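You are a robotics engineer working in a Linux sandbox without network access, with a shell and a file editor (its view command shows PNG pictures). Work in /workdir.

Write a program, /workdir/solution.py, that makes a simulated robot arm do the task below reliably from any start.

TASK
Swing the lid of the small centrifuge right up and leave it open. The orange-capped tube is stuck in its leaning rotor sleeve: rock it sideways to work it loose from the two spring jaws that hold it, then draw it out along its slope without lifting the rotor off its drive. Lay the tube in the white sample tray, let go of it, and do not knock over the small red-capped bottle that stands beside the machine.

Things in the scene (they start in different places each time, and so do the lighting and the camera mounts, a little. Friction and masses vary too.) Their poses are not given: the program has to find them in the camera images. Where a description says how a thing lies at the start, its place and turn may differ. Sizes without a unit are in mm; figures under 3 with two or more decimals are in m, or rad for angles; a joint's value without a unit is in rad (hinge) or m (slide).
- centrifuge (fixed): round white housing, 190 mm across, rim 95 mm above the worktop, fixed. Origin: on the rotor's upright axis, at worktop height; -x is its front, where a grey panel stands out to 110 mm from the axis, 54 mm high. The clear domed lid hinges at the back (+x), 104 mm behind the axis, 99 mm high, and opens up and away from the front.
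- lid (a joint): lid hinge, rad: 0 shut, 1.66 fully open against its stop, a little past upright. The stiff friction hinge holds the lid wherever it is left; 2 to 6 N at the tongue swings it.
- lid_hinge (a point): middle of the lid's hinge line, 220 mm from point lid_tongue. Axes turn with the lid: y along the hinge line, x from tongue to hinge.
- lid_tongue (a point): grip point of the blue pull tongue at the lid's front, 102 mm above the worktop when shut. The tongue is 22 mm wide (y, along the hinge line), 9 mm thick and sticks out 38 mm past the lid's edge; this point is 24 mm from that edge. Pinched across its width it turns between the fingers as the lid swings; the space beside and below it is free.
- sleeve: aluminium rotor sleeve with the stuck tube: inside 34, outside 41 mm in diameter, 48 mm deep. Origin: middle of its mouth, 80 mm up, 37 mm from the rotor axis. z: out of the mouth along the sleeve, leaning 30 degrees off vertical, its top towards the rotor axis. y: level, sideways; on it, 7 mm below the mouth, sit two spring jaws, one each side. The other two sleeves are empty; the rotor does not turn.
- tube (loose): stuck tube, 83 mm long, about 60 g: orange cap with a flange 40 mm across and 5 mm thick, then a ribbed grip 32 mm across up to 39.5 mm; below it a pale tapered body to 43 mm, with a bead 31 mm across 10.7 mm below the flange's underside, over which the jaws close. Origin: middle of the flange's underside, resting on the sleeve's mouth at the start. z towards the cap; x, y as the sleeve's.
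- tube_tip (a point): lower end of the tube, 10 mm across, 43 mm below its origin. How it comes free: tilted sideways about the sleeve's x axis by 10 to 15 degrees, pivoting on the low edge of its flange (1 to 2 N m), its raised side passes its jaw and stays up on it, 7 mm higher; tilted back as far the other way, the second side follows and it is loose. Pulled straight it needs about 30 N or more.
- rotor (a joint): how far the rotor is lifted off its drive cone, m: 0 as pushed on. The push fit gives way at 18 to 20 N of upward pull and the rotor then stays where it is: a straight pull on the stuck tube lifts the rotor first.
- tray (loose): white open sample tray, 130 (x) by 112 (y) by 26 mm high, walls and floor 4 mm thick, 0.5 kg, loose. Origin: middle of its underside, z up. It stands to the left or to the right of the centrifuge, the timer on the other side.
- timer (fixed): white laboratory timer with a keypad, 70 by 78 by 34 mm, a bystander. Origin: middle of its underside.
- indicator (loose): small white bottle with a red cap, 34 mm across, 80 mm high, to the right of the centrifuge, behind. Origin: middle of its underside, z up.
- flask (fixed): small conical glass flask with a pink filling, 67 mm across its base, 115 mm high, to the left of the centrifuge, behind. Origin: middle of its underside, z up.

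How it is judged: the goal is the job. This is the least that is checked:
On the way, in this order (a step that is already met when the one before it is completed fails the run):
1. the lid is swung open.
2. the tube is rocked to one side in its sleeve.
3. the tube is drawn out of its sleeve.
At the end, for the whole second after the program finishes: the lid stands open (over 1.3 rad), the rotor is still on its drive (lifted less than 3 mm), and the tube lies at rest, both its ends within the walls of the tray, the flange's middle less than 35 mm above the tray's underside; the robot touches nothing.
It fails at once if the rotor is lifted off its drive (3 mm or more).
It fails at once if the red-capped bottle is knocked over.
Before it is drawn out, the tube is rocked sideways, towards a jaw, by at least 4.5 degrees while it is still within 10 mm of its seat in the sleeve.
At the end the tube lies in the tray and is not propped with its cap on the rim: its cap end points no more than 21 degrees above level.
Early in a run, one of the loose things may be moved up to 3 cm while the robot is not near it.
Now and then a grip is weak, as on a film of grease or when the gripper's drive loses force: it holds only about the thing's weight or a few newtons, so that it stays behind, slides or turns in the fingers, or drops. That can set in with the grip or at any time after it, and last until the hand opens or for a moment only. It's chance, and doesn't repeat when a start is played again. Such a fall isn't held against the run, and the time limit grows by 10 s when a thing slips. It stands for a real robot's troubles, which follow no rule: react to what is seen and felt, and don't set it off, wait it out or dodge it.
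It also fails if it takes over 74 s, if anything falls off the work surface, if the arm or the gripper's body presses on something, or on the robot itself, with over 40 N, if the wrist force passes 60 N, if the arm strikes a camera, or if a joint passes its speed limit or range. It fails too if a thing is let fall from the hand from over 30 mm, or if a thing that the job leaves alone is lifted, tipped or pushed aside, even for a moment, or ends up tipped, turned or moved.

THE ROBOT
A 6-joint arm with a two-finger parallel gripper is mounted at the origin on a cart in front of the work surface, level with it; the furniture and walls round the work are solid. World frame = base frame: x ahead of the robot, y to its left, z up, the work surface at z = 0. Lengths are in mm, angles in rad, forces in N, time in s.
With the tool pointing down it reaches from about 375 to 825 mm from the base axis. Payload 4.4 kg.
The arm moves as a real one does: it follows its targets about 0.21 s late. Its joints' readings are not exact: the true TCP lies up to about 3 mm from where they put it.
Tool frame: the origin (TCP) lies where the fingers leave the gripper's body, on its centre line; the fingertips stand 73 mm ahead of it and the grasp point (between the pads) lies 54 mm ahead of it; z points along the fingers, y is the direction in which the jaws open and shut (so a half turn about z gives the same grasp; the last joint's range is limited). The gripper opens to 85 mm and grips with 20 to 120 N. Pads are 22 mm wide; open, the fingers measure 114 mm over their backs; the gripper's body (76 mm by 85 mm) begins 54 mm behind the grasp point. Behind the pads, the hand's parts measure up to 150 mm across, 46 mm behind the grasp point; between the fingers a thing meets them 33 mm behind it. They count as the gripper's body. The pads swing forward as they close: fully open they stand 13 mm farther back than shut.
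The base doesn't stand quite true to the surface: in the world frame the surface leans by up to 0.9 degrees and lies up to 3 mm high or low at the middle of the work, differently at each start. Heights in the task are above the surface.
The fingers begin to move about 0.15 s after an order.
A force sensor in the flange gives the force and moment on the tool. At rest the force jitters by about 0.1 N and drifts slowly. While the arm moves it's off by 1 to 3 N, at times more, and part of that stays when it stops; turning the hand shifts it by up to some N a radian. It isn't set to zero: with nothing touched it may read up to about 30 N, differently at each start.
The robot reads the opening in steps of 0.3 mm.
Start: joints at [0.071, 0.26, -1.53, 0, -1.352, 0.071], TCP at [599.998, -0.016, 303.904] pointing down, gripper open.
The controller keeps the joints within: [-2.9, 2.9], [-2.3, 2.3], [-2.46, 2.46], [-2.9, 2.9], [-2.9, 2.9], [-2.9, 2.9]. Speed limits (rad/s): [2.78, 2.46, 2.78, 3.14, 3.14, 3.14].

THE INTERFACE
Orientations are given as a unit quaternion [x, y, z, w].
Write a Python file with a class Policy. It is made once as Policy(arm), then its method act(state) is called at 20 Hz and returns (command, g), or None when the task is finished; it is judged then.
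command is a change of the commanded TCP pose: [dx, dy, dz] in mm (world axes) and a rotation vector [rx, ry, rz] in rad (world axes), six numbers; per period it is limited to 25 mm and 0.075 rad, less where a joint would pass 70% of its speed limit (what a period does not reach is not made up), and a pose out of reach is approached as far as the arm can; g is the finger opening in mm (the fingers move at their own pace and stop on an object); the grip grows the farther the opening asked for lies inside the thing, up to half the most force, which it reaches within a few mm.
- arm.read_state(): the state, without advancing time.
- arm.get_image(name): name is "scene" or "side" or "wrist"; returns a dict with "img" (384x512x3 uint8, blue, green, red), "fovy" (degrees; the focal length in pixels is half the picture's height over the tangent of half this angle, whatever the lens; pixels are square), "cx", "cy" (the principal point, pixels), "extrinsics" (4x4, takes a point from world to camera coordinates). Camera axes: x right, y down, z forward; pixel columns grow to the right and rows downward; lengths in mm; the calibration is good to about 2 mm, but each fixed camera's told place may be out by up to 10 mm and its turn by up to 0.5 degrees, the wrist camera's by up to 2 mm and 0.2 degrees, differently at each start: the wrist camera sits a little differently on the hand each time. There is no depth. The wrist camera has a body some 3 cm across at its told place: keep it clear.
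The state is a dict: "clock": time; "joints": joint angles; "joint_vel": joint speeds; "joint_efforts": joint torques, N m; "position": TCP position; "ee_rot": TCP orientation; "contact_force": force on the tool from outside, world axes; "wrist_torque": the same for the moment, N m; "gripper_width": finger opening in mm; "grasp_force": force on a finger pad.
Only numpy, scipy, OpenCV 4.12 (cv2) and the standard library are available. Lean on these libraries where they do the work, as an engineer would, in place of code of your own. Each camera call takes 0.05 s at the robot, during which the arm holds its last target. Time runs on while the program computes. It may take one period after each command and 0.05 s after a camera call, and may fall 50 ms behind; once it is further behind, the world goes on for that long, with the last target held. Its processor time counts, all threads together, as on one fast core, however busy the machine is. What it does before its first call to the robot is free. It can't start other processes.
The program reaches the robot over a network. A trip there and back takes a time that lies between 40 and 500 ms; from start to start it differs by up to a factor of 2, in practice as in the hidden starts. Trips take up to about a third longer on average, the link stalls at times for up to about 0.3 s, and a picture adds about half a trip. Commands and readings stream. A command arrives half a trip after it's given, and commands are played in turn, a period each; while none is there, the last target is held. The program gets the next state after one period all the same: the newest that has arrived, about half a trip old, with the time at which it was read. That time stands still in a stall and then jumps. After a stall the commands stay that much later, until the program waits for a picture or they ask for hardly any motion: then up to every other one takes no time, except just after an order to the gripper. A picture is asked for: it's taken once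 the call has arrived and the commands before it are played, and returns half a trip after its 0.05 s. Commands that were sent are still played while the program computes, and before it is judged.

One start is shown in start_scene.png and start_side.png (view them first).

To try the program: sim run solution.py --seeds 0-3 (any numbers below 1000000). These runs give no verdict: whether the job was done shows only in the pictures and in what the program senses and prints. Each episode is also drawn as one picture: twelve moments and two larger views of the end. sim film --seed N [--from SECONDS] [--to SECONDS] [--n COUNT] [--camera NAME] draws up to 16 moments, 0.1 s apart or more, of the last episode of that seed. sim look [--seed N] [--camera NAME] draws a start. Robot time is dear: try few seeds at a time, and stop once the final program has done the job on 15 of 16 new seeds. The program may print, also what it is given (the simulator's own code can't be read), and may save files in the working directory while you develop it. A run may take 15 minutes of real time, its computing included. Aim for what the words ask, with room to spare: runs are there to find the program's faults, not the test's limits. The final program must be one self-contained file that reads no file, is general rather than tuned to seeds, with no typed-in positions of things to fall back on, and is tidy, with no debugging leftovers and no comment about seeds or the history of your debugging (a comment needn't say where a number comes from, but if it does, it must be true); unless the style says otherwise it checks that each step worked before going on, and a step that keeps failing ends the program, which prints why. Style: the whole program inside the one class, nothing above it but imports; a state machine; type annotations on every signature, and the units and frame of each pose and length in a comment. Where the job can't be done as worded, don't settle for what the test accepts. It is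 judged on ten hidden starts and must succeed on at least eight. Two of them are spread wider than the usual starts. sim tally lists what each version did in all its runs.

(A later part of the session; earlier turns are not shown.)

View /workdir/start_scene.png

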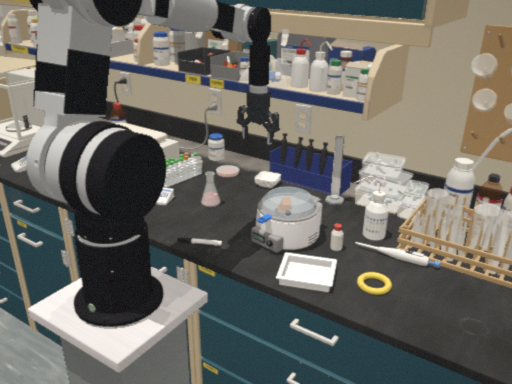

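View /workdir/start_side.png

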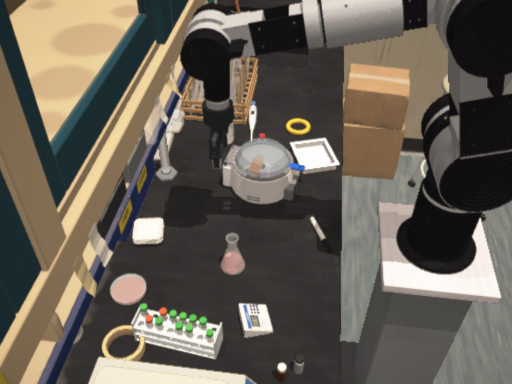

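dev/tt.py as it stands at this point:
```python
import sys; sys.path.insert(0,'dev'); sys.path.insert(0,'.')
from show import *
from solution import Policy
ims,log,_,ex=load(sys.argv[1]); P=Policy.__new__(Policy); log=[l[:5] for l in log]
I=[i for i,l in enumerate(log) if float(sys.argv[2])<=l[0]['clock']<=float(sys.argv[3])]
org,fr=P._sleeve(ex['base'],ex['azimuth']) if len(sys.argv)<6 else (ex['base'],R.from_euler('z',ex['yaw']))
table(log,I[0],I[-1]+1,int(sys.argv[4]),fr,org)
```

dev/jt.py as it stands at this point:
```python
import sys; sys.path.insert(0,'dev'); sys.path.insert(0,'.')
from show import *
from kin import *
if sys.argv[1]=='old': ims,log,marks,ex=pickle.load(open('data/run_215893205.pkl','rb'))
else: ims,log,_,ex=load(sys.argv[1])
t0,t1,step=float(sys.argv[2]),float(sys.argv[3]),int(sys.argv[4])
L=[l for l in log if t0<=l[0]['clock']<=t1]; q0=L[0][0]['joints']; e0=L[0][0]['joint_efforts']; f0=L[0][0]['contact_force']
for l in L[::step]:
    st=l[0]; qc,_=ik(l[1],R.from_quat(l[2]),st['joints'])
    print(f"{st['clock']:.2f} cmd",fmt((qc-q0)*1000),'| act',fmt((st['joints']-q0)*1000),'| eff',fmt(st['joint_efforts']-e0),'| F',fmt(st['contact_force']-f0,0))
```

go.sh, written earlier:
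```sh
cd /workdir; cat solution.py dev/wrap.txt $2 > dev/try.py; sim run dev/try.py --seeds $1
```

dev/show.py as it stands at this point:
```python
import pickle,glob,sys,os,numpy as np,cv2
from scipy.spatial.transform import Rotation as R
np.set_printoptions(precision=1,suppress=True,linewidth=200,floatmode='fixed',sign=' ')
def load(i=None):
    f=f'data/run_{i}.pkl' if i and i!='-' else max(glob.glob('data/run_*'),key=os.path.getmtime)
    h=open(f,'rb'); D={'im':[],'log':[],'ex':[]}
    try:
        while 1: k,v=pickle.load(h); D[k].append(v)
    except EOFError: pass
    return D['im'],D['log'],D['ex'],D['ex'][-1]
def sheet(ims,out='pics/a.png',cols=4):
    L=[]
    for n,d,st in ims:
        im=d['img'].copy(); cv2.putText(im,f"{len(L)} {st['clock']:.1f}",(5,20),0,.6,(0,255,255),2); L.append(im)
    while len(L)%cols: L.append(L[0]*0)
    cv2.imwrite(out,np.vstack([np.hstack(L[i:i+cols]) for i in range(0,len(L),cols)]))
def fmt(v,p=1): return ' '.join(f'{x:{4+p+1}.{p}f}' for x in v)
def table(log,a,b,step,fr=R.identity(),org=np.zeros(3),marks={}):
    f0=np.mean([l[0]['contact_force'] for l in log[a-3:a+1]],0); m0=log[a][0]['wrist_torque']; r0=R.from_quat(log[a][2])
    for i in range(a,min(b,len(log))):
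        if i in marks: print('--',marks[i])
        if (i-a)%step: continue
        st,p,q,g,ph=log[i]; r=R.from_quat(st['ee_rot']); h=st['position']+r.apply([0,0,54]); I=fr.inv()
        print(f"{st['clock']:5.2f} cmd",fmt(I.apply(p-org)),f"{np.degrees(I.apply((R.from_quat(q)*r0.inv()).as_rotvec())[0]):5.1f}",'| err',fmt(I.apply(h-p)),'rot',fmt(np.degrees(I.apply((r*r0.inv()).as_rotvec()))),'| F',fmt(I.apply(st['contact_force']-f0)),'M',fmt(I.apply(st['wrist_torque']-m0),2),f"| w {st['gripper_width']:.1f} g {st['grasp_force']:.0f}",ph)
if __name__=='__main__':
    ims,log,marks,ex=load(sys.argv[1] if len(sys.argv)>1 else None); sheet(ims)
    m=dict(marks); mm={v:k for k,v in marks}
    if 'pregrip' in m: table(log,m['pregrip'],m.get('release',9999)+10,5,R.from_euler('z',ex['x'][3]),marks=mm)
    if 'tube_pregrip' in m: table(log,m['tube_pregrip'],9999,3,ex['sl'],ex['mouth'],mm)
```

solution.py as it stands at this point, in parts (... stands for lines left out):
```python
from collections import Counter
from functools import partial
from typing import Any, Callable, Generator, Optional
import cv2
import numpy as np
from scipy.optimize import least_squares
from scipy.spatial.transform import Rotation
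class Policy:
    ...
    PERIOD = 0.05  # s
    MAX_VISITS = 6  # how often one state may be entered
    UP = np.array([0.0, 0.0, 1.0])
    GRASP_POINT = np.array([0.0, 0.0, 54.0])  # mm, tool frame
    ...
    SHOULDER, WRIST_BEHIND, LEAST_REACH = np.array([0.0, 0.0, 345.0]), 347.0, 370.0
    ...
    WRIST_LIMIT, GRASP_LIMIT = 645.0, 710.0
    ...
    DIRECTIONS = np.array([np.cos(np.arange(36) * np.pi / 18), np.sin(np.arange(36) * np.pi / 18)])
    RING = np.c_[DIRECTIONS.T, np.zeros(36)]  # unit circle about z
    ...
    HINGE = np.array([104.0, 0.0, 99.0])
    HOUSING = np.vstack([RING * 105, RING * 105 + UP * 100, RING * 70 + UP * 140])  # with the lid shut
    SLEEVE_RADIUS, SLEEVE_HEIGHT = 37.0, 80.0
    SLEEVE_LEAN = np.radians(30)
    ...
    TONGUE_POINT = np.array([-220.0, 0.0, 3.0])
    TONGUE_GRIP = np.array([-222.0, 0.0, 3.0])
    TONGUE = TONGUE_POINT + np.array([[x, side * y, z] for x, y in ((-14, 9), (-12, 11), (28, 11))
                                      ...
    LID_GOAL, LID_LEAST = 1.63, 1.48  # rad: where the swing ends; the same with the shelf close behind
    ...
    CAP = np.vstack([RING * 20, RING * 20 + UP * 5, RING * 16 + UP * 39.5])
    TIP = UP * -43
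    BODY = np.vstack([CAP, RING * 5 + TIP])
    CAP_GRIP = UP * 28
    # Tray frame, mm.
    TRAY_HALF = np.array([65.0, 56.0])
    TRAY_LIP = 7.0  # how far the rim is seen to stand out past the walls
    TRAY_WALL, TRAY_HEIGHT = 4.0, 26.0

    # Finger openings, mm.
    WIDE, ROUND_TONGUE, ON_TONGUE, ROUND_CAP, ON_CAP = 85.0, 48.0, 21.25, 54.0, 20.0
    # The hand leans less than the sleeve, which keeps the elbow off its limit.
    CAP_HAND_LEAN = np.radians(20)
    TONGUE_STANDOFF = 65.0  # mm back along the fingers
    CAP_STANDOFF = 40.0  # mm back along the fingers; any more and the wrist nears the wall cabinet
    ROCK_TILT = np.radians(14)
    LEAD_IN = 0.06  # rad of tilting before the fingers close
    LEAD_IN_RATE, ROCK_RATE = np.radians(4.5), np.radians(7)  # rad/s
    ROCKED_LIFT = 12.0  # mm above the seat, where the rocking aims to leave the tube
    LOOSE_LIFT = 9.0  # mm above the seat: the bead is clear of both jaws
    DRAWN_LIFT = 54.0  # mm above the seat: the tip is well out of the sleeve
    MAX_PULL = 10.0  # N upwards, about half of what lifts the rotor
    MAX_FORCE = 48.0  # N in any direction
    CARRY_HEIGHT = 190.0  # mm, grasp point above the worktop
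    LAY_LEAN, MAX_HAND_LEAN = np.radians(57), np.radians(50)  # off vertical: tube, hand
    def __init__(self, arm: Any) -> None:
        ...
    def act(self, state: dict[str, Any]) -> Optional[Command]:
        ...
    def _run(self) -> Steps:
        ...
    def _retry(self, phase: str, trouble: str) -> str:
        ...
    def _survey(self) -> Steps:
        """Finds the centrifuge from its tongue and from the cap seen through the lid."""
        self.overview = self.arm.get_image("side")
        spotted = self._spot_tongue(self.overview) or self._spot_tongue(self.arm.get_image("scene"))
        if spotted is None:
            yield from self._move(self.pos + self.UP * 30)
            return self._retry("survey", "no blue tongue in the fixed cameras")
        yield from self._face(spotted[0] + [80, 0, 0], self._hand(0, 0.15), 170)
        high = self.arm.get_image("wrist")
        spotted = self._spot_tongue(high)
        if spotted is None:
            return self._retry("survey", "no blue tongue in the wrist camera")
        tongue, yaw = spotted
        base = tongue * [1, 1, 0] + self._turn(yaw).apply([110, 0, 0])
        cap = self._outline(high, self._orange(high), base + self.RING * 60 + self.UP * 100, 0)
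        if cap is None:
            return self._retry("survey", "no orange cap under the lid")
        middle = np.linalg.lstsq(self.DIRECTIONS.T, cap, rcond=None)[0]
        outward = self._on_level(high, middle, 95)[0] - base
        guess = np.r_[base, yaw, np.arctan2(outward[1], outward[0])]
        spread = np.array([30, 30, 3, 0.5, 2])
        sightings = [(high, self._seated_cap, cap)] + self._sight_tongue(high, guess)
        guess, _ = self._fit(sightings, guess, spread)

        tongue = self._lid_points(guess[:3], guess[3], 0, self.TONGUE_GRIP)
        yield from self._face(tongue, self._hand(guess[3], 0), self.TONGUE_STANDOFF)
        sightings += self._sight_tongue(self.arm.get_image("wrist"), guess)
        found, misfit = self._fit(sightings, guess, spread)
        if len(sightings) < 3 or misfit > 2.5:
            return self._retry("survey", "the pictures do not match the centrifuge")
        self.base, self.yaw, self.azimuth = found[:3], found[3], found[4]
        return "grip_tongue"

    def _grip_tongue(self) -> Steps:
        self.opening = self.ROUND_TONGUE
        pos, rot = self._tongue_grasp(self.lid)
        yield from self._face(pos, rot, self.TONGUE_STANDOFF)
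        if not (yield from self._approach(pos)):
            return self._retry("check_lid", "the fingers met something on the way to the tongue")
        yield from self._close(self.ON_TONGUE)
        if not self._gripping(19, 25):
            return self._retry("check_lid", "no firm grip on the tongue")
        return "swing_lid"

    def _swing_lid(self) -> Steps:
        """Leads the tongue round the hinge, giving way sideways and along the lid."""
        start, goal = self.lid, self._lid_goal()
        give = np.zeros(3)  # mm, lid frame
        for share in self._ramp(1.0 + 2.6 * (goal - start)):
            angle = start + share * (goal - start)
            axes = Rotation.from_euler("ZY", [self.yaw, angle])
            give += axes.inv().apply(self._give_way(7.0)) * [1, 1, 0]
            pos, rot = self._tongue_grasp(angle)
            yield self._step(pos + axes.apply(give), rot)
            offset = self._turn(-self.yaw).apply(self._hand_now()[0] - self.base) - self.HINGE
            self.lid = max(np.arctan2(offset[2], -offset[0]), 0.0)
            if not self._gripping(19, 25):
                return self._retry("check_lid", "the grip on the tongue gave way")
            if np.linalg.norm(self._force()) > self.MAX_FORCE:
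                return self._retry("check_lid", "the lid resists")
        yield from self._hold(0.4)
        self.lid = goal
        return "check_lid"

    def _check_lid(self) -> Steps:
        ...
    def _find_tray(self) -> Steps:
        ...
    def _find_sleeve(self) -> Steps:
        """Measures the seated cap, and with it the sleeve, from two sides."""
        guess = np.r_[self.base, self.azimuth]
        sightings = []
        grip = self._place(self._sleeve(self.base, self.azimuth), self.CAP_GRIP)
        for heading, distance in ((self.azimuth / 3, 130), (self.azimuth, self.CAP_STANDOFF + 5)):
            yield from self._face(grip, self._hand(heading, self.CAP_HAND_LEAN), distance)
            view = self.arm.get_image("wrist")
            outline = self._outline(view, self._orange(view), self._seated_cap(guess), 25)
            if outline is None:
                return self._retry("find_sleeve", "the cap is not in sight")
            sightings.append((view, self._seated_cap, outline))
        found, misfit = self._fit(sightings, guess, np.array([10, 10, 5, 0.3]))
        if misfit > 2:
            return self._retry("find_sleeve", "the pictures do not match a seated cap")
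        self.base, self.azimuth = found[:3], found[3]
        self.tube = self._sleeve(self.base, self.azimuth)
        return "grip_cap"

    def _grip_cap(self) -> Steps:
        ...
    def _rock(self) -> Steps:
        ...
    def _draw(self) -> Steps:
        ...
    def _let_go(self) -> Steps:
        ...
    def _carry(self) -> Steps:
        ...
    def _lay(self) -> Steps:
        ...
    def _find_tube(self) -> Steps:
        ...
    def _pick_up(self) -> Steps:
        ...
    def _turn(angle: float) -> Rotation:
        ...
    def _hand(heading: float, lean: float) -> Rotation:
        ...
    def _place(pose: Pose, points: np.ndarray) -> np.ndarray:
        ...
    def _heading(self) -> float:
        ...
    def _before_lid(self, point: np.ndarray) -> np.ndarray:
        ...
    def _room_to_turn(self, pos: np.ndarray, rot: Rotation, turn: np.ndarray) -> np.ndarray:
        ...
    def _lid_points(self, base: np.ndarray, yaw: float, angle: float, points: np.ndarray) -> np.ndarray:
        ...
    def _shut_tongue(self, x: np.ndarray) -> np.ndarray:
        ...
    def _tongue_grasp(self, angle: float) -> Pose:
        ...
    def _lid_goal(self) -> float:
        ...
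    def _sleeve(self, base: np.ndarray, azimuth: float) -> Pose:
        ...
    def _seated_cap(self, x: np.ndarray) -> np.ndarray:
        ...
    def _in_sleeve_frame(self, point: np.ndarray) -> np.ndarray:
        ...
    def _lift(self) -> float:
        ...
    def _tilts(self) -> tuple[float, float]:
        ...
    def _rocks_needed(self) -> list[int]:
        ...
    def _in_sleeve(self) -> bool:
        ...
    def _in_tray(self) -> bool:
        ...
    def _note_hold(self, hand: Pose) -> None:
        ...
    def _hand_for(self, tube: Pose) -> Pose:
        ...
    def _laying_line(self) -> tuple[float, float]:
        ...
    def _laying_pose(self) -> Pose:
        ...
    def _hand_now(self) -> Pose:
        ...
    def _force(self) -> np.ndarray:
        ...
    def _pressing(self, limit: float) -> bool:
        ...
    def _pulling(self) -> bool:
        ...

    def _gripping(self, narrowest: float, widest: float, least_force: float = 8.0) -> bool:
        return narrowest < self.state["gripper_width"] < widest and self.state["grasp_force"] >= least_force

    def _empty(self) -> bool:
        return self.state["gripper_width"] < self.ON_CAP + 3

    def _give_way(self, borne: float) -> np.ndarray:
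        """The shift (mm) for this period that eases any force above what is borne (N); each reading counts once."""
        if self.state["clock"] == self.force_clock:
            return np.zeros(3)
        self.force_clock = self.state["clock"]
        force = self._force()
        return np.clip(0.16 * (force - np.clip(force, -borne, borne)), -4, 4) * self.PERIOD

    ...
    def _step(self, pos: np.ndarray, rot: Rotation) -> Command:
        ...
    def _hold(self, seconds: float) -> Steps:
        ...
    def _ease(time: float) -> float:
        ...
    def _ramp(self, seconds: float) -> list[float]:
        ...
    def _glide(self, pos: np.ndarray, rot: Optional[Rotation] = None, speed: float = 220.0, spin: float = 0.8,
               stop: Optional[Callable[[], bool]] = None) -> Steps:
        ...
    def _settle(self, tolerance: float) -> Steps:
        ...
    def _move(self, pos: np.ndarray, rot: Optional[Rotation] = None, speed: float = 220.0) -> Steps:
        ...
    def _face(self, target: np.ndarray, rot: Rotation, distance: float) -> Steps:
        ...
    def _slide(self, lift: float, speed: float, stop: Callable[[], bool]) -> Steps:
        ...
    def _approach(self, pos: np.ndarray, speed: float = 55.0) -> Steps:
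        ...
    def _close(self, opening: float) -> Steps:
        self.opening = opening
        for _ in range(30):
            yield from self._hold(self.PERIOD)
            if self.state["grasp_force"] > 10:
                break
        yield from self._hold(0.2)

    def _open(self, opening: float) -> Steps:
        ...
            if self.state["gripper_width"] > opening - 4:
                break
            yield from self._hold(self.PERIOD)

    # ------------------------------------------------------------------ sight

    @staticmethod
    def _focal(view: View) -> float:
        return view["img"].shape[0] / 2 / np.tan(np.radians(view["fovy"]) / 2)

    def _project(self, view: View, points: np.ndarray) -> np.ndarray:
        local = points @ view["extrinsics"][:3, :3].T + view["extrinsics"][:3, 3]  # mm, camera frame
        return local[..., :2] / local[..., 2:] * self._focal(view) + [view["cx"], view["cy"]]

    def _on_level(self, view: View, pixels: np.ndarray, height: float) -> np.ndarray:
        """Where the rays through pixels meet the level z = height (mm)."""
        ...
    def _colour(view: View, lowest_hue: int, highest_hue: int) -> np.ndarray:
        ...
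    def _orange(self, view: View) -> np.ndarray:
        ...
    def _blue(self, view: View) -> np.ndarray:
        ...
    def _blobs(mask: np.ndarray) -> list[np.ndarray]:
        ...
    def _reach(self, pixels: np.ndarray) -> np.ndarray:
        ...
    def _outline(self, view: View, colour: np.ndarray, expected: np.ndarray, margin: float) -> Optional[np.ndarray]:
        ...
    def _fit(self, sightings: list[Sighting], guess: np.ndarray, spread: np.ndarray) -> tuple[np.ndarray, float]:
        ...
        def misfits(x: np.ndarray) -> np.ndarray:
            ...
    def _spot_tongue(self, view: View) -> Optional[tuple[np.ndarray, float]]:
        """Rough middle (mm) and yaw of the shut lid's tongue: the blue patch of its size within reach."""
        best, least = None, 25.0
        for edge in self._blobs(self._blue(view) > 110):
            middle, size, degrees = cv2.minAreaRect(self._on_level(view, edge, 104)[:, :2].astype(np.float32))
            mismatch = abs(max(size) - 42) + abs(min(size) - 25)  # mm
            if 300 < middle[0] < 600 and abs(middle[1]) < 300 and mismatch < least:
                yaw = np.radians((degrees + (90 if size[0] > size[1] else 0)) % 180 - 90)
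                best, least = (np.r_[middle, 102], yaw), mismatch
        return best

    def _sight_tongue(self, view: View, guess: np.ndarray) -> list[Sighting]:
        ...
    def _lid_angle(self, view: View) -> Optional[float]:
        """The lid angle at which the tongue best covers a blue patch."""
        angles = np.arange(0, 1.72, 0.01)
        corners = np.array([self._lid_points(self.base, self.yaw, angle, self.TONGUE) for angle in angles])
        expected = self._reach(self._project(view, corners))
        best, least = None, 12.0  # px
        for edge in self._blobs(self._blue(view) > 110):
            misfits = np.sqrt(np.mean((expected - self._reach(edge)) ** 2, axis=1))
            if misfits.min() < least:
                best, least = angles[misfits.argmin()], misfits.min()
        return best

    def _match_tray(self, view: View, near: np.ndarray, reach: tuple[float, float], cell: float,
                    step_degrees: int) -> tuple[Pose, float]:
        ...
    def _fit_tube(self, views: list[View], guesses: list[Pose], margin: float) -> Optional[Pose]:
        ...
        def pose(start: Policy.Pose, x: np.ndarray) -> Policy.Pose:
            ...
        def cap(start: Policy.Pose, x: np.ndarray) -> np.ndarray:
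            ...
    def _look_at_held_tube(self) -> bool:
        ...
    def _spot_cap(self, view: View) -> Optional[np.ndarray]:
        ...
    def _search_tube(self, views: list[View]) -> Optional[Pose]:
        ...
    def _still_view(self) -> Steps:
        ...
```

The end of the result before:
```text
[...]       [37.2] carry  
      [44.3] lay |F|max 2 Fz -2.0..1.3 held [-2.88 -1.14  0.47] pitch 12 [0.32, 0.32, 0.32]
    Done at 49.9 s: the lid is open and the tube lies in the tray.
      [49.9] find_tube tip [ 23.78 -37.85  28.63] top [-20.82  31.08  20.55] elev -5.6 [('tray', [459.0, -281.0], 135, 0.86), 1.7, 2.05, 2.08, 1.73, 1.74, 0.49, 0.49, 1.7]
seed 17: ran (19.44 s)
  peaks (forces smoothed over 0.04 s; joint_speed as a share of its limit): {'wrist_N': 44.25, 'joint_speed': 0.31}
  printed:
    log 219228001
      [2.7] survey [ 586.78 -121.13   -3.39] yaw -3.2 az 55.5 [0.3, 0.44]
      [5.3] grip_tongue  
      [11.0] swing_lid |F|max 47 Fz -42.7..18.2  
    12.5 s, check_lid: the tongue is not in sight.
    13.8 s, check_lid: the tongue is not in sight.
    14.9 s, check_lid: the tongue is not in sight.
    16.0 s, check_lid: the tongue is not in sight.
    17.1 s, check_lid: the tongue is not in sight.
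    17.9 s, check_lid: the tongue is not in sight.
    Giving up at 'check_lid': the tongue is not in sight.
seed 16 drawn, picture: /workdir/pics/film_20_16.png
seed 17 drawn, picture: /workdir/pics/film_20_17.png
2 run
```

```bash
cd /workdir; C="cut -c1-38,40-64,87-170"; python3 dev/tt.py 219228001 5.1 11.6 4 w | $C;  python3 dev/jt.py 219228001 7.3 11.3 4 | cut -c1-175; python3 dev/tt.py 219229385 39 44.5 6 w | $C; python3 - <<'E'
import sys; sys.path.insert(0,'dev')
from show import *
a=load('219077629')[0]; b=load('219228001')[0]; c=load('219229385')[0]
sheet(a[10:16]+[b[3],b[4],c[3],c[6],c[9],c[10]])
E
```

View /workdir/pics/a.png

```text
 5.12 cmd -118.0   -0.0  102.0   0.0 |err    0.6   -0.4    1.0 .0 | F   -1.1   -4.1    2.5 M    0.00    0.00    0.00 | w 21.6 g 17 grip_tongue
 5.32 cmd -118.0    0.0  102.1   0.0 |err    0.5   -0.5    0.9 .0 | F   -0.4    1.2    1.9 M    0.99   -0.12    0.01 | w 21.6 g 19 swing_lid
 5.53 cmd -118.0   -0.0  104.4   0.0 |err    0.5   -0.5   -1.4 .0 | F   -0.6    1.3    2.0 M    1.00   -0.13    0.01 | w 21.6 g 19 swing_lid
 5.72 cmd -117.8    0.0  109.5   0.0 |err    0.3   -0.5   -6.5 .0 | F   -1.0    1.6    2.0 M    1.00   -0.13    0.01 | w 21.6 g 19 swing_lid
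 5.92 cmd -117.2    0.0  117.2   0.0 |err   -0.3   -0.4  -14.2 .0 | F   12.5    0.1   -3.9 M    0.83   -2.43   -0.00 | w 21.6 g 19 swing_lid
 6.12 cmd -116.0    0.0  127.3   0.0 |err   -1.7   -0.4  -20.7 .0 | F   29.7   -2.1   -4.5 M    0.37   -5.29    0.06 | w 21.6 g 19 swing_lid
 6.32 cmd -113.3    0.0  139.2   0.0 |err   -4.5   -0.5  -28.3 .0 | F   33.0   -4.4   -5.9 M   -0.09   -5.78    0.10 | w 21.6 g 19 swing_lid
 6.53 cmd -109.6    0.0  152.8   0.0 |err   -8.0   -0.5  -34.2 .0 | F   27.4   -8.3   -6.8 M   -0.53   -4.80    0.13 | w 21.6 g 19 swing_lid
 6.72 cmd -104.8   -0.1  167.7   0.0 |err  -12.0   -0.5  -39.0 .0 | F   18.0   -9.0   -6.8 M   -0.84   -3.17    0.09 | w 21.6 g 19 swing_lid
 6.92 cmd  -98.7   -0.2  183.6   0.0 |err  -16.3   -0.5  -42.7 .0 | F   10.0   -7.8   -7.4 M   -0.57   -1.53    0.10 | w 21.6 g 19 swing_lid
 7.12 cmd  -91.0   -0.2  200.1  -0.0 |err  -21.0   -0.8  -45.5 .0 | F   -0.4   -2.7   -5.1 M    0.32    0.07    0.06 | w 21.6 g 19 swing_lid
 7.32 cmd  -81.6   -0.2  216.7   0.0 |err  -24.5   -1.0  -44.2 .1 | F  -17.9    0.7    1.3 M    0.69    3.32    0.09 | w 21.6 g 20 swing_lid
 7.52 cmd  -70.6   -0.3  233.1   0.0 |err  -27.9   -1.1  -43.4 .1 | F  -18.4   -1.4    3.3 M    0.47    3.28    0.05 | w 21.6 g 21 swing_lid
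 7.72 cmd  -57.7   -0.3  248.8  -0.0 |err  -31.7   -1.3  -42.7 .1 | F  -19.3   -3.2    4.3 M    0.31    3.25    0.09 | w 21.6 g 21 swing_lid
 7.92 cmd  -43.2   -0.3  263.3   0.0 |err  -35.4   -1.4  -40.5 .1 | F   -5.1   -5.0   -3.0 M   -0.19    1.06    0.07 | w 21.6 g 21 swing_lid
 8.12 cmd  -27.3   -0.4  276.2   0.0 |err  -39.9   -1.3  -37.5 .2 | F    0.8   -9.4   -5.7 M   -0.83    0.19    0.02 | w 21.6 g 21 swing_lid
 8.32 cmd  -10.5   -0.5  287.5  -0.0 |err  -42.9   -1.2  -33.6 .2 | F   -8.9  -11.0    1.5 M   -0.96    1.61   -0.03 | w 21.6 g 23 swing_lid
 8.53 cmd    6.7   -0.7  297.0   0.0 |err  -44.7   -1.1  -29.4 .2 | F  -14.1  -11.0    9.0 M   -1.01    2.34   -0.12 | w 21.6 g 26 swing_lid
 8.72 cmd   24.0   -0.9  304.9  -0.0 |err  -45.8   -1.1  -25.6 .2 | F  -15.6   -9.1   14.0 M   -0.83    2.37   -0.12 | w 21.6 g 28 swing_lid
 8.91 cmd   40.9   -0.9  311.1   0.0 |err  -45.8   -1.1  -21.7 .2 | F  -15.9   -7.6   17.6 M   -0.25    2.03    0.01 | w 21.6 g 29 swing_lid
 9.12 cmd   57.1   -1.0  315.7   0.0 |err  -43.5   -1.0  -17.2 .2 | F  -12.7   -8.0   17.2 M   -0.04    1.52    0.00 | w 21.6 g 31 swing_lid
 9.32 cmd   72.2   -1.1  318.4   0.0 |err  -40.5   -0.8  -12.2 .2 | F    2.3  -10.8  -17.9 M   -0.48    1.56   -0.32 | w 21.6 g 29 swing_lid
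 9.53 cmd   85.9   -1.3  319.1   0.0 |err  -36.0   -0.5   -5.4 .2 | F    6.7  -12.4  -35.6 M   -0.45    2.41   -0.57 | w 21.6 g 26 swing_lid
 9.72 cmd   97.6   -1.6  319.0   0.0 |err  -33.1   -0.2   -0.8 .2 | F    2.4  -12.8  -35.8 M   -0.42    2.97   -0.78 | w 21.6 g 25 swing_lid
 9.92 cmd  107.0   -1.7  318.4  -0.0 |err  -28.1   -0.1    2.9 .2 | F    0.3   -9.0  -25.3 M   -0.05    2.99   -0.53 | w 21.6 g 25 swing_lid
10.12 cmd  114.1   -1.8  317.8   0.0 |err  -21.8   -0.0    5.2 .2 | F   -2.5   -5.7  -15.6 M    0.37    2.39   -0.29 | w 21.6 g 25 swing_lid
10.31 cmd  118.4   -1.8  317.5   0.0 |err  -15.6    0.1    6.3 .2 | F   -2.9   -3.9   -9.2 M    0.62    1.77   -0.19 | w 21.6 g 25 swing_lid
10.52 cmd  119.9   -1.8  317.4   0.0 |err   -8.4    0.1    6.6 .2 | F   -2.1   -4.1   -5.4 M    0.79    1.26   -0.13 | w 21.6 g 25 swing_lid
10.72 cmd  119.9   -1.8  317.4   0.0 |err   -2.7    0.1    6.5 .2 | F   -2.1   -2.3   -2.7 M    0.81    1.02   -0.12 | w 21.6 g 24 swing_lid
10.93 cmd  119.9   -1.8  317.4   0.0 |err   -0.0    0.1    6.4 .2 | F   -2.5   -2.7   -0.8 M    0.89    0.73   -0.07 | w 21.6 g 24 swing_lid
11.12 cmd  119.9   -1.8  317.4   0.0 |err    1.6    0.0    6.2 .1 | F   -0.8    2.2   13.5 M    1.36   -1.15    0.40 | w 21.6 g 25 check_lid
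11.32 cmd  119.9   -1.8  317.4   0.0 |err    1.5    0.1    5.3 .1 | F    1.5    1.3    0.0 M    0.99   -0.03    0.09 | w 33.6 g 0 check_lid
11.52 cmd  118.7   -1.7  318.7   0.0 |err    1.7    0.3    0.5 .1 | F    1.0    1.5   -0.5 M    0.98    0.01    0.10 | w 59.8 g 0 check_lid
7.32 cmd    0.4  -42.2   47.7   10.0  -21.0   -2.4 | act    0.0    0.0    0.0    0.0    0.0    0.0 | eff    0.0    0.0    0.0    0.0    0.0    0.0 | F     0     0     0
7.52 cmd    0.2  -56.2   65.1   13.5  -18.9   -3.6 | act    0.0  -18.8   16.8    1.9  -13.0   -1.4 | eff   -0.3    6.7    5.7    0.3   -0.2    0.2 | F    -1    -2     2
7.72 cmd    0.1  -67.9   81.7   17.6   -8.5   -5.0 | act   -0.0  -34.4   34.2    4.2  -20.2   -2.3 | eff   -0.8    4.0    3.7    0.8   -0.1    0.2 | F    -2    -4     3
7.92 cmd   -0.1  -77.1   96.6   22.4   11.1   -6.8 | act   -0.0  -49.1   52.2    7.1  -20.9   -3.7 | eff   -1.6    7.6    1.1    1.3    1.2    0.3 | F    12    -6    -4
8.12 cmd   -0.4  -83.7  108.9   27.9   40.5   -9.1 | act   -0.0  -61.2   69.9   10.4  -17.5   -5.3 | eff   -2.5    4.0   -1.6    2.2    7.3    0.4 | F    18   -11    -7
8.32 cmd   -0.8  -88.5  117.3   34.1   78.8  -12.1 | act   -0.0  -72.0   85.8   14.4   -2.7   -7.1 | eff   -3.4   10.9   -0.6    3.3   10.3    0.4 | F     8   -12     0
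8.53 cmd   -1.3  -91.7  121.5   41.2  125.5  -16.0 | act   -0.0  -80.1   99.4   19.1   22.4   -9.4 | eff   -5.4   15.2   -3.8    4.0   12.0    0.4 | F     3   -12     8
8.72 cmd   -1.8  -93.5  121.5   49.1  179.3  -20.8 | act   -0.2  -85.7  109.4   24.5   56.0  -12.2 | eff   -4.3   18.6   -7.0    4.3   12.2    0.5 | F     2   -10    13
8.91 cmd   -2.1  -93.9  117.6   57.9  238.8  -26.5 | act   -1.0  -89.7  115.6   31.9   98.1  -15.6 | eff   -3.8   20.8   -9.8    3.1   11.8    0.5 | F     2    -8    16
9.12 cmd   -2.5  -92.6  110.5   67.8  302.1  -33.7 | act   -1.5  -92.3  117.8   40.1  152.0  -20.3 | eff   -4.2   21.5  -11.8    2.8   10.9    0.5 | F     5    -9    16
9.32 cmd   -2.9  -89.4  100.7   79.0  367.7  -42.6 | act   -1.8  -92.7  117.6   49.3  209.4  -25.6 | eff   -3.6   18.2  -28.8    1.6   11.0    0.5 | F    20   -13   -19
9.53 cmd   -3.6  -84.1   89.1   91.9  433.4  -53.8 | act   -2.4  -92.6  114.7   60.1  272.3  -32.1 | eff   -2.6   29.9  -40.2    0.5   13.3    0.3 | F    24   -14   -37
9.72 cmd   -4.3  -78.2   77.3  106.0  494.5  -66.5 | act   -2.8  -92.6  106.1   70.5  333.5  -39.9 | eff   -2.7   56.2  -38.5    0.6   14.6    0.2 | F    20   -15   -37
9.92 cmd   -5.0  -72.3   66.7  120.3  547.5  -79.7 | act   -3.3  -90.5   95.3   82.9  398.8  -50.3 | eff   -3.8   66.0  -41.1    0.4   14.5    0.3 | F    18   -11   -27
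10.12 cmd   -5.3  -67.2   58.6  133.1  588.6  -91.7 | act   -3.8  -85.2   85.3   96.7  462.3  -62.3 | eff   -5.3   67.0  -47.6    0.2   13.3    0.2 | F    15    -7   -17
10.31 cmd   -5.5  -63.8   53.5  142.3  614.9 -100.4 | act   -4.2  -80.1   75.6  110.5  516.8  -74.6 | eff   -6.3   70.2  -50.4   -0.0   12.1    0.2 | F    15    -5   -11
10.52 cmd   -5.6  -62.5   51.8  145.7  624.0 -103.6 | act   -4.5  -74.8   66.7  124.4  564.8  -87.4 | eff   -6.9   70.9  -52.2   -0.2   11.1    0.2 | F    16    -6    -7
10.72 cmd   -5.6  -62.5   51.8  145.7  624.0 -103.6 | act   -4.7  -70.8   60.6  135.2  597.7  -97.4 | eff   -7.1   70.5  -52.9   -0.3   10.4    0.2 | F    16    -4    -4
10.93 cmd   -5.6  -62.5   51.8  145.7  624.0 -103.6 | act   -4.8  -68.7   57.6  140.7  613.4 -102.2 | eff   -7.3   72.6  -54.2   -0.3   10.0    0.2 | F    15    -4    -2
11.12 cmd   -5.6  -62.5   51.8  145.7  624.0 -103.6 | act   -5.0  -66.9   56.3  143.7  622.5 -103.3 | eff   -9.0   78.9  -61.9   -0.7    6.1    0.1 | F    17     1    12
39.23 cmd -127.6 -253.2   88.8   0.0 |err    0.7    0.3    4.3 .1 | F   -0.4    0.0   -0.4 M    0.00    0.00    0.00 | w 31.1 g 27 lay
39.52 cmd -127.0 -253.1   67.0   0.2 |err    0.1   -0.7   26.3 .1 | F    0.3    0.1    0.1 M    0.03    0.01    0.00 | w 31.1 g 27 lay
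39.82 cmd -126.7 -253.1   58.5   0.3 |err   -0.6    0.4   14.9 .1 | F    0.2    0.0   -0.3 M    0.01   -0.04   -0.02 | w 31.1 g 27 lay
40.12 cmd -126.7 -253.1   58.4   0.3 |err   -0.8    1.1   -0.2 .0 | F    1.0   -0.2    0.7 M    0.01   -0.06   -0.02 | w 31.1 g 27 lay
40.42 cmd -126.7 -253.1   57.3   0.3 |err   -0.2    0.5    0.6 .0 | F    0.1   -0.3    0.6 M    0.01   -0.03   -0.01 | w 31.1 g 27 lay
40.73 cmd -126.7 -253.1   55.2   0.3 |err   -0.0    0.3    2.5 .0 | F    0.7    0.3    0.7 M    0.00   -0.04   -0.01 | w 31.1 g 27 lay
41.02 cmd -126.7 -253.1   52.4   0.3 |err    0.4   -0.1    4.9 .0 | F    0.9   -0.3    0.1 M   -0.01   -0.04   -0.03 | w 31.1 g 27 lay
41.33 cmd -126.7 -253.1   49.2   0.3 |err    1.6   -1.4    7.6 .0 | F   -0.0   -0.2    1.0 M    0.02   -0.01    0.01 | w 31.1 g 27 lay
41.62 cmd -126.7 -253.1   45.8   0.3 |err    0.2    0.0    4.9 .0 | F    0.0   -0.4    0.2 M   -0.00   -0.02   -0.02 | w 31.1 g 27 lay
41.92 cmd -126.7 -253.1   42.5   0.3 |err    0.1    0.3    4.8 .0 | F    0.9   -0.9    1.6 M    0.09   -0.05   -0.03 | w 31.1 g 27 lay
42.23 cmd -126.7 -253.1   39.7   0.3 |err    0.5   -0.2    4.4 .0 | F    0.6   -0.6    1.1 M    0.08   -0.05   -0.03 | w 31.1 g 27 lay
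42.52 cmd -126.7 -253.1   37.6   0.3 |err    0.1    0.1    3.4 .0 | F    1.2   -0.7    0.8 M    0.08   -0.06   -0.02 | w 31.1 g 27 lay
42.83 cmd -126.7 -253.1   36.5   0.3 |err    0.0    0.2    2.1 .0 | F    0.3   -0.5    0.6 M    0.08   -0.01    0.01 | w 31.1 g 27 lay
43.12 cmd -126.7 -253.1   36.5   0.3 |err    0.4   -0.2    1.0 .0 | F    0.5   -0.3    0.9 M    0.06   -0.03   -0.02 | w 31.1 g 27 lay
43.42 cmd -126.7 -253.1   36.5   0.3 |err    0.7   -0.0    0.9 .0 | F    0.2    0.0    0.5 M    0.06   -0.02   -0.00 | w 31.1 g 27 lay
43.72 cmd -126.8 -253.8   37.2   0.3 |err    0.8    0.7    0.2 .0 | F    0.2    0.1    1.1 M    0.11   -0.02   -0.01 | w 53.2 g 0 lay
44.02 cmd -129.8 -274.9   58.6   0.3 |err    3.7   21.7  -21.3 .0 | F    0.5    0.1    1.1 M    0.13   -0.03   -0.01 | w 54.1 g 0 lay
44.32 cmd -131.7 -287.9   72.4   0.2 |err    3.4   20.7  -22.5 .1 | F    0.9   -0.5    0.5 M    0.12   -0.03   -0.00 | w 54.1 g 0 find_tube
```

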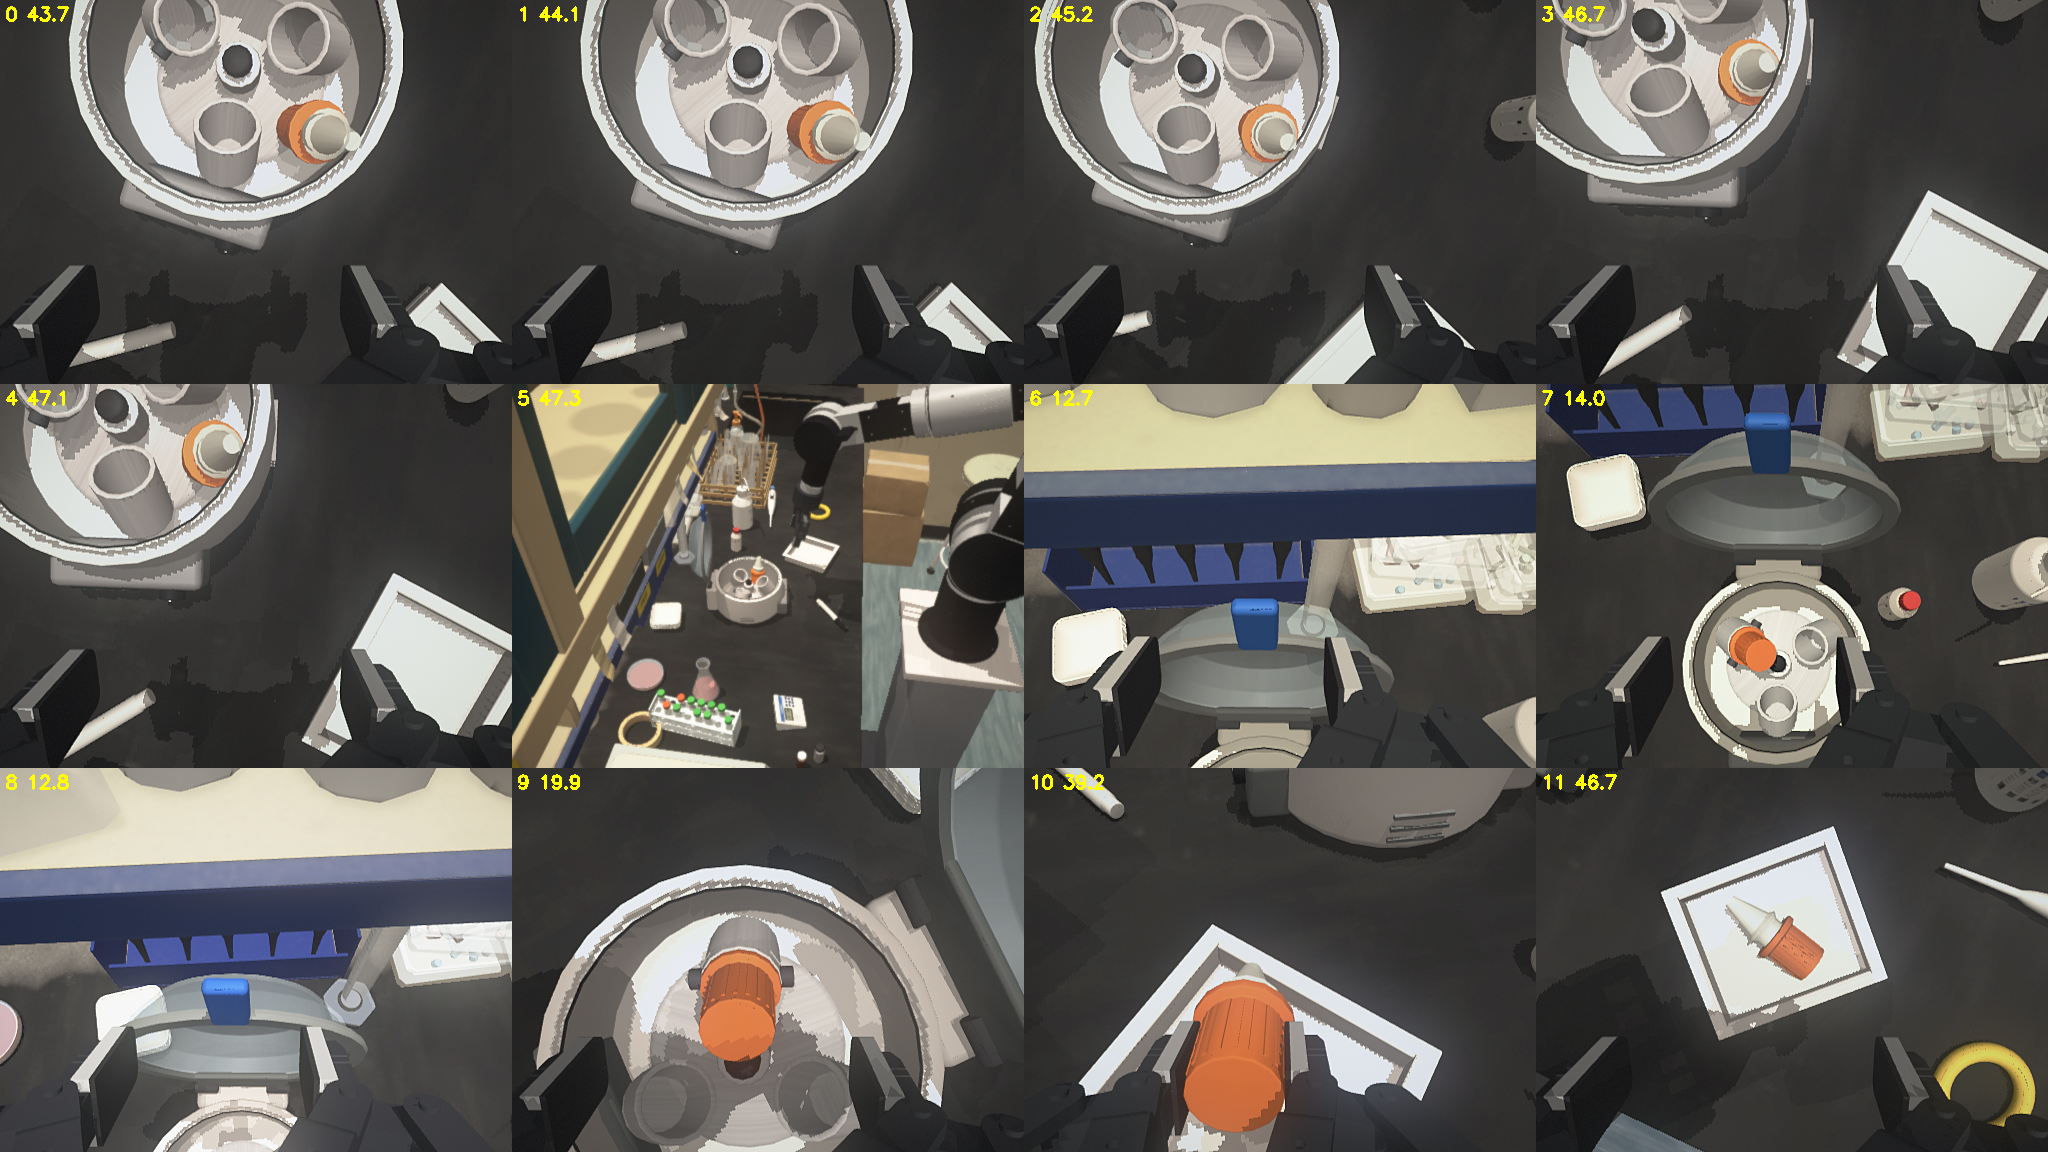

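```bash
cd /workdir; python3 - <<'E'
s=open('solution.py').read()
def rep(a,b):
    global s
    assert s.count(a)==1,(a,s.count(a)); s=s.replace(a,b)
a=s.index("    def _swing_lid"); b=s.index("            offset = self._turn(-self.yaw)")
s=s[:a]+'''    def _swing_lid(self) -> Steps:
        """Leads the tongue round the hinge, giving way sideways; the light pinch lets it slide lengthwise."""
        start, goal = self.lid, self._lid_goal()
        sideways, give = self._turn(self.yaw).apply([0, 1, 0]), 0.0  # give: mm
        for share in self._ramp(1.0 + 2.9 * (goal - start)):
            give += sideways @ self._give_way(7.0)
            self._keep_pinch()
            pos, rot = self._tongue_grasp(start + share * (goal - start))
            yield self._step(pos + give * sideways, rot)
'''+s[b:]
rep('''            if not self._gripping(19, 25):
                return self._retry("check_lid", "the grip on the tongue gave way")''','''            if not self._gripping(19, 25, 2):
                return self._retry("check_lid", "the grip on the tongue gave way")''')
rep('''        if not self._gripping(19, 25):
            return self._retry("check_lid", "no firm grip on the tongue")''','''        if not self._gripping(19, 25, 2):
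            return self._retry("check_lid", "no grip on the tongue")''')
rep("48.0, 21.25,","48.0, 21.4,"); rep('["grasp_force"] > 10','["grasp_force"] > 6')
rep("    # The hand leans less","    PINCH = 11.0  # N on each pad at the tongue\n    # The hand leans less")
rep('''    def _give_way(''','''    def _keep_pinch(self) -> None:
        """Trims the opening (mm) so that the pinch on the tongue stays light."""
        trimmed = self.opening + 0.002 * (self.state["grasp_force"] - self.PINCH)
        self.opening = np.clip(trimmed, self.ON_TONGUE - 0.5, self.ON_TONGUE + 0.7)

    def _give_way(''')
rep('''        for edge in self._blobs(self._blue(view) > 110):
            misfits = np.sqrt(np.mean((expected - self._reach(edge)) ** 2, axis=1))
            if misfits.min() < least:
                best, least = angles[misfits.argmin()], misfits.min()
''','''        for highest_hue in range(108, 117):  # some cut parts the tongue from the navy things behind it
            for edge in self._blobs(self._colour(view, 100, highest_hue) > 110)[:12]:
                misfits = np.sqrt(np.mean((expected - self._reach(edge)) ** 2, axis=1))
                if misfits.min() < least:
                    best, least = angles[misfits.argmin()], misfits.min()
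''')
rep("misfit > 2.5","misfit > 3.5"); rep("if misfit > 2:","if misfit > 3:")
open('solution.py','w').write(s)
E
cat > dev/off8.py <<'E'
import sys,time; sys.path.insert(0,'dev'); sys.path.insert(0,'.')
from show import *
from solution import Policy
import solution,inspect,textwrap
P=Policy.__new__(Policy)
exec(textwrap.dedent(inspect.getsource(Policy._lid_angle)).replace("return best","return best, round(least,1)").replace("view: View","view"),vars(solution))
for f in sorted(glob.glob('data/run_*'))[2:]:
    try: ims,log,exs,ex=load(f[9:-4])
    except Exception as e: continue
    P.base,P.yaw=exs[0]['base'],exs[0]['yaw']; T={round(l[0]['clock'],0) for l in log if l[4]=='check_lid'}
    t=time.time(); print(f,[solution._lid_angle(P,d) for n,d,st in ims[3:9] if n=='wrist' and st['clock']<ims[3][2]['clock']+(6 if '219228' in f else .1)],round(time.time()-t,2))
h=cv2.cvtColor(load('219228001')[0][3][1]['img'],cv2.COLOR_BGR2HSV); print(h[200:270:6,230])
E
python3 dev/off8.py; bash dev/go.sh 17; C="cut -c1-38,40-64,87-170"; python3 dev/tt.py - 5.1 12 4 w | $C
```

```text
data/run_216561585.pkl [(np.float64(1.6), np.float64(2.0))] 0.14
data/run_216770350.pkl [(np.float64(1.6), np.float64(2.0))] 0.03
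data/run_216897899.pkl [(np.float64(1.6), np.float64(2.5))] 0.02
data/run_216898070.pkl [(np.float64(1.62), np.float64(2.6))] 0.02
data/run_216898158.pkl [(np.float64(1.59), np.float64(1.7))] 0.02
data/run_216898864.pkl [(np.float64(1.61), np.float64(2.9))] 0.03
data/run_217367367.pkl [(np.float64(0.66), np.float64(3.1))] 0.02
data/run_217490832.pkl [(np.float64(1.62), np.float64(2.4))] 0.03
data/run_217646607.pkl [(np.float64(1.6), np.float64(2.7))] 0.03
data/run_217915651.pkl [(np.float64(0.91), np.float64(3.2))] 0.02
data/run_218056037.pkl [(np.float64(1.62), np.float64(3.0))] 0.03
data/run_218206302.pkl [(np.float64(1.6400000000000001), np.float64(5.7))] 0.03
data/run_218632804.pkl [(np.float64(1.6300000000000001), np.float64(3.6))] 0.02
data/run_218834636.pkl [(np.float64(1.6400000000000001), np.float64(6.0))] 0.02
data/run_219077629.pkl [(np.float64(1.61), np.float64(3.9))] 0.02
data/run_219228001.pkl [(np.float64(1.62), np.float64(2.3)), (np.float64(1.62), np.float64(3.9)), (None, 12.0), (None, 12.0), (None, 12.0), (None, 12.0)] 0.11
data/run_219229385.pkl [(np.float64(1.59), np.float64(3.3))] 0.03
[[ 116  119   73]
 [ 115  118   78]
 [ 117  103   74]
 [ 108  170  212]
 [ 107  156  227]
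 [ 108  168  144]
 [ 109  163  111]
 [ 108  167  110]
 [ 108  167  110]
 [ 108  164  109]
 [ 108  165  108]
 [ 104   41   93]]
seed 17: ran (51.9 s, 0.49 s of it while the program computed)
  peaks (forces smoothed over 0.04 s; joint_speed as a share of its limit): {'wrist_N': 31.51, 'joint_speed': 0.49}
  printed:
    log 219492443
      [2.7] survey [ 586.78 -121.13   -3.39] yaw -3.2 az 55.5 [0.3, 0.44]
      [5.3] grip_tongue  
      [11.5] swing_lid |F|max 34 Fz -23.6..14.4  
      [14.4] check_lid lid 1.61 [('tray', [367.0, 214.0], 60, 0.98)]
      [17.0] find_tray  [('tray', [369.0, 218.0], 63, 0.95)]
      [21.5] find_sleeve [ 586.02 -120.41   -2.26] yaw -3.2 az 57.0 [0.57]
      [25.2] grip_cap |F|max 2 Fz -1.3..1.5 held [-0. -0. -0.] pitch 10 
      [34.5] rock |F|max 22 Fz -8.1..20.9 tube@sleeve [ 1.28 -0.62 10.29] tilt -0.0 held [-2.   -0.92  1.69] pitch 13 [0.31, 0.31, 0.31]
      [36.6] draw |F|max 2 Fz -1.9..0.3 tube@sleeve [ 0.57 -0.63 53.81] tilt -0.1 held [-1.75 -0.53  1.87] pitch 12 [0.27, 0.27, 0.27]
      [40.9] carry  
      [46.5] lay |F|max 19 Fz -2.1..18.5 held [-2.64 -0.17  2.77] pitch 14 [0.34, 0.34, 0.34]
    Done at 50.2 s: the lid is open and the tube lies in the tray.
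      [50.2] find_tube tip [-20.94 -29.18  32.3 ] top [22.41 40.42 23.16] elev -6.4 [('tray', [371.0, 218.0], 63, 0.84), 1.9, 1.89, 0.47, 0.47, 1.77, 1.76, 2.32, 2.33]
seed 17 drawn, picture: /workdir/pics/film_21_17.png
1 run
 5.12 cmd -117.2   -0.7  100.9   0.0 |err    0.6   -0.4    0.9 .0 | F   -1.0   -4.5    2.1 M    0.00    0.00    0.00 | w 21.8 g 13 grip_tongue
 5.32 cmd -117.2   -0.7  100.9   0.0 |err    0.5   -0.4    0.9 .0 | F   -0.3    1.2    1.4 M    1.06   -0.12    0.01 | w 21.8 g 15 swing_lid
 5.53 cmd -117.2   -0.7  102.9   0.0 |err    0.5   -0.4   -1.0 .0 | F   -0.4    1.3    1.4 M    1.06   -0.13    0.01 | w 21.8 g 15 swing_lid
 5.72 cmd -117.0   -0.7  107.2   0.0 |err    0.4   -0.5   -5.3 .0 | F   -0.9    1.6    1.4 M    1.06   -0.13    0.01 | w 21.8 g 15 swing_lid
 5.92 cmd -116.7   -0.7  113.7   0.0 |err   -0.0   -0.4  -11.8 .0 | F    4.2    0.6   -0.6 M    1.00   -0.96   -0.01 | w 21.8 g 15 swing_lid
 6.12 cmd -115.9   -0.7  122.2  -0.0 |err   -1.0   -0.4  -17.9 .0 | F   25.5   -1.3   -3.9 M    0.59   -4.55    0.06 | w 21.8 g 15 swing_lid
 6.32 cmd -114.5   -0.6  132.5   0.0 |err   -2.6   -0.5  -24.7 .0 | F   31.4   -3.9   -4.7 M    0.07   -5.59    0.10 | w 21.8 g 15 swing_lid
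 6.53 cmd -112.3   -0.7  144.4   0.0 |err   -5.2   -0.4  -30.3 .0 | F   25.7   -8.8   -5.7 M   -0.55   -4.66    0.16 | w 21.8 g 15 swing_lid
 6.72 cmd -109.0   -0.8  157.6   0.0 |err   -8.1   -0.3  -34.7 .0 | F   20.6  -10.7   -6.3 M   -1.04   -3.73    0.14 | w 21.8 g 15 swing_lid
 6.92 cmd -104.6   -1.0  171.7  -0.0 |err  -11.5   -0.2  -38.0 .0 | F   17.0  -11.5   -7.8 M   -1.13   -2.79    0.15 | w 21.8 g 15 swing_lid
 7.12 cmd  -98.7   -1.2  186.6   0.0 |err  -15.3   -0.3  -40.7 .1 | F    9.5   -9.7   -6.7 M   -0.82   -1.75    0.07 | w 21.8 g 15 swing_lid
 7.32 cmd  -91.4   -1.3  201.8   0.0 |err  -19.5   -0.5  -42.6 .1 | F    4.5   -2.9   -5.7 M    0.16   -0.62    0.05 | w 21.8 g 15 swing_lid
 7.52 cmd  -82.5   -1.3  217.1  -0.0 |err  -23.2   -0.6  -42.2 .1 | F   -7.7   -5.2   -1.6 M   -0.13    1.34    0.00 | w 21.8 g 14 swing_lid
 7.72 cmd  -72.1   -1.3  232.1   0.0 |err  -25.6   -0.8  -39.7 .1 | F  -13.1   -5.4    0.9 M   -0.03    2.15    0.02 | w 21.8 g 13 swing_lid
 7.92 cmd  -60.2   -1.3  246.4   0.0 |err  -29.1   -0.9  -39.1 .1 | F  -11.9   -5.5    1.3 M   -0.25    2.05   -0.00 | w 21.8 g 13 swing_lid
 8.12 cmd  -47.0   -1.3  259.9  -0.0 |err  -32.2   -1.0  -37.5 .2 | F   -5.4   -7.9   -0.3 M   -0.59    0.99   -0.03 | w 21.8 g 12 swing_lid
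 8.32 cmd  -32.7   -1.4  272.2  -0.0 |err  -36.1   -0.9  -34.9 .1 | F    0.8   -8.3   -5.9 M   -0.53   -0.07    0.01 | w 21.8 g 12 swing_lid
 8.53 cmd  -17.6   -1.5  283.1  -0.0 |err  -39.4   -1.0  -32.4 .1 | F   -7.7   -7.0    1.6 M   -0.42    1.35   -0.03 | w 21.8 g 13 swing_lid
 8.72 cmd   -1.8   -1.5  292.6  -0.0 |err  -41.7   -1.1  -29.6 .1 | F  -10.4   -5.0    5.9 M   -0.27    1.73   -0.02 | w 21.8 g 14 swing_lid
 8.91 cmd   14.1   -1.5  300.5  -0.0 |err  -43.2   -1.1  -26.4 .2 | F  -12.4   -5.9    9.8 M   -0.13    1.77   -0.00 | w 21.8 g 15 swing_lid
 9.12 cmd   30.0   -1.6  306.9  -0.0 |err  -42.5   -1.2  -22.1 .2 | F  -10.9   -6.6   11.5 M   -0.08    1.56   -0.03 | w 21.8 g 16 swing_lid
 9.32 cmd   45.5   -1.6  311.8   0.0 |err  -41.6   -1.1  -18.3 .2 | F   -9.9   -6.0   12.1 M   -0.01    1.23   -0.09 | w 21.8 g 16 swing_lid
 9.53 cmd   60.2   -1.6  315.4   0.0 |err  -39.2   -1.1  -14.3 .2 | F   -6.6   -7.2    8.2 M   -0.06    0.89   -0.17 | w 21.8 g 16 swing_lid
 9.72 cmd   73.9   -1.7  317.7  -0.0 |err  -36.7   -0.8   -9.7 .1 | F    3.9  -10.7  -23.0 M   -0.27    1.03   -0.58 | w 22.1 g 13 swing_lid
 9.92 cmd   86.3   -1.8  319.1  -0.0 |err  -32.2   -0.7   -3.2 .1 | F    3.8   -7.8  -19.4 M   -0.06    1.32   -0.56 | w 22.1 g 11 swing_lid
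10.12 cmd   97.1   -1.9  319.8  -0.0 |err  -29.0   -0.6    0.5 .2 | F    0.8   -6.9  -17.1 M    0.02    1.46   -0.63 | w 22.1 g 10 swing_lid
10.31 cmd  106.2   -1.9  319.9  -0.0 |err  -25.5   -0.6    3.8 .2 | F   -0.3   -5.8  -13.0 M    0.19    1.36   -0.58 | w 22.1 g 8 swing_lid
10.52 cmd  113.2   -1.9  319.7  -0.0 |err  -20.1   -0.5    5.7 .2 | F   -0.6   -5.7   -7.0 M    0.37    0.93   -0.50 | w 22.1 g 7 swing_lid
10.72 cmd  118.1   -1.9  319.5   0.0 |err  -14.6   -0.5    6.8 .2 | F   -0.7   -3.9   -3.5 M    0.37    0.70   -0.53 | w 22.1 g 7 swing_lid
10.93 cmd  120.6   -1.9  319.3   0.0 |err   -9.3   -0.4    7.2 .2 | F   -1.4   -4.1   -1.8 M    0.44    0.48   -0.52 | w 22.1 g 6 swing_lid
11.12 cmd  120.9   -1.9  319.3   0.0 |err   -4.0   -0.4    7.2 .2 | F   -0.4   -3.7   -0.8 M    0.45    0.33   -0.49 | w 22.1 g 6 swing_lid
11.32 cmd  120.9   -1.9  319.3   0.0 |err   -0.5   -0.4    7.1 .2 | F   -0.3   -4.0    0.4 M    0.50    0.19   -0.47 | w 22.1 g 6 swing_lid
11.52 cmd  120.9   -1.9  319.3   0.0 |err    0.6   -0.4    7.1 .2 | F   -0.8   -4.1   -0.8 M    0.49    0.29   -0.47 | w 22.1 g 7 check_lid
11.72 cmd  120.9   -1.9  319.3   0.0 |err    0.8   -0.4    7.1 .2 | F   -0.9   -4.6   -1.4 M    0.49    0.36   -0.49 | w 22.1 g 7 check_lid
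11.92 cmd  120.9   -1.9  319.3   0.0 |err    1.2   -0.2    7.4 .2 | F    1.2    1.7   -0.3 M    1.09    0.01    0.08 | w 32.8 g 0 check_lid
```

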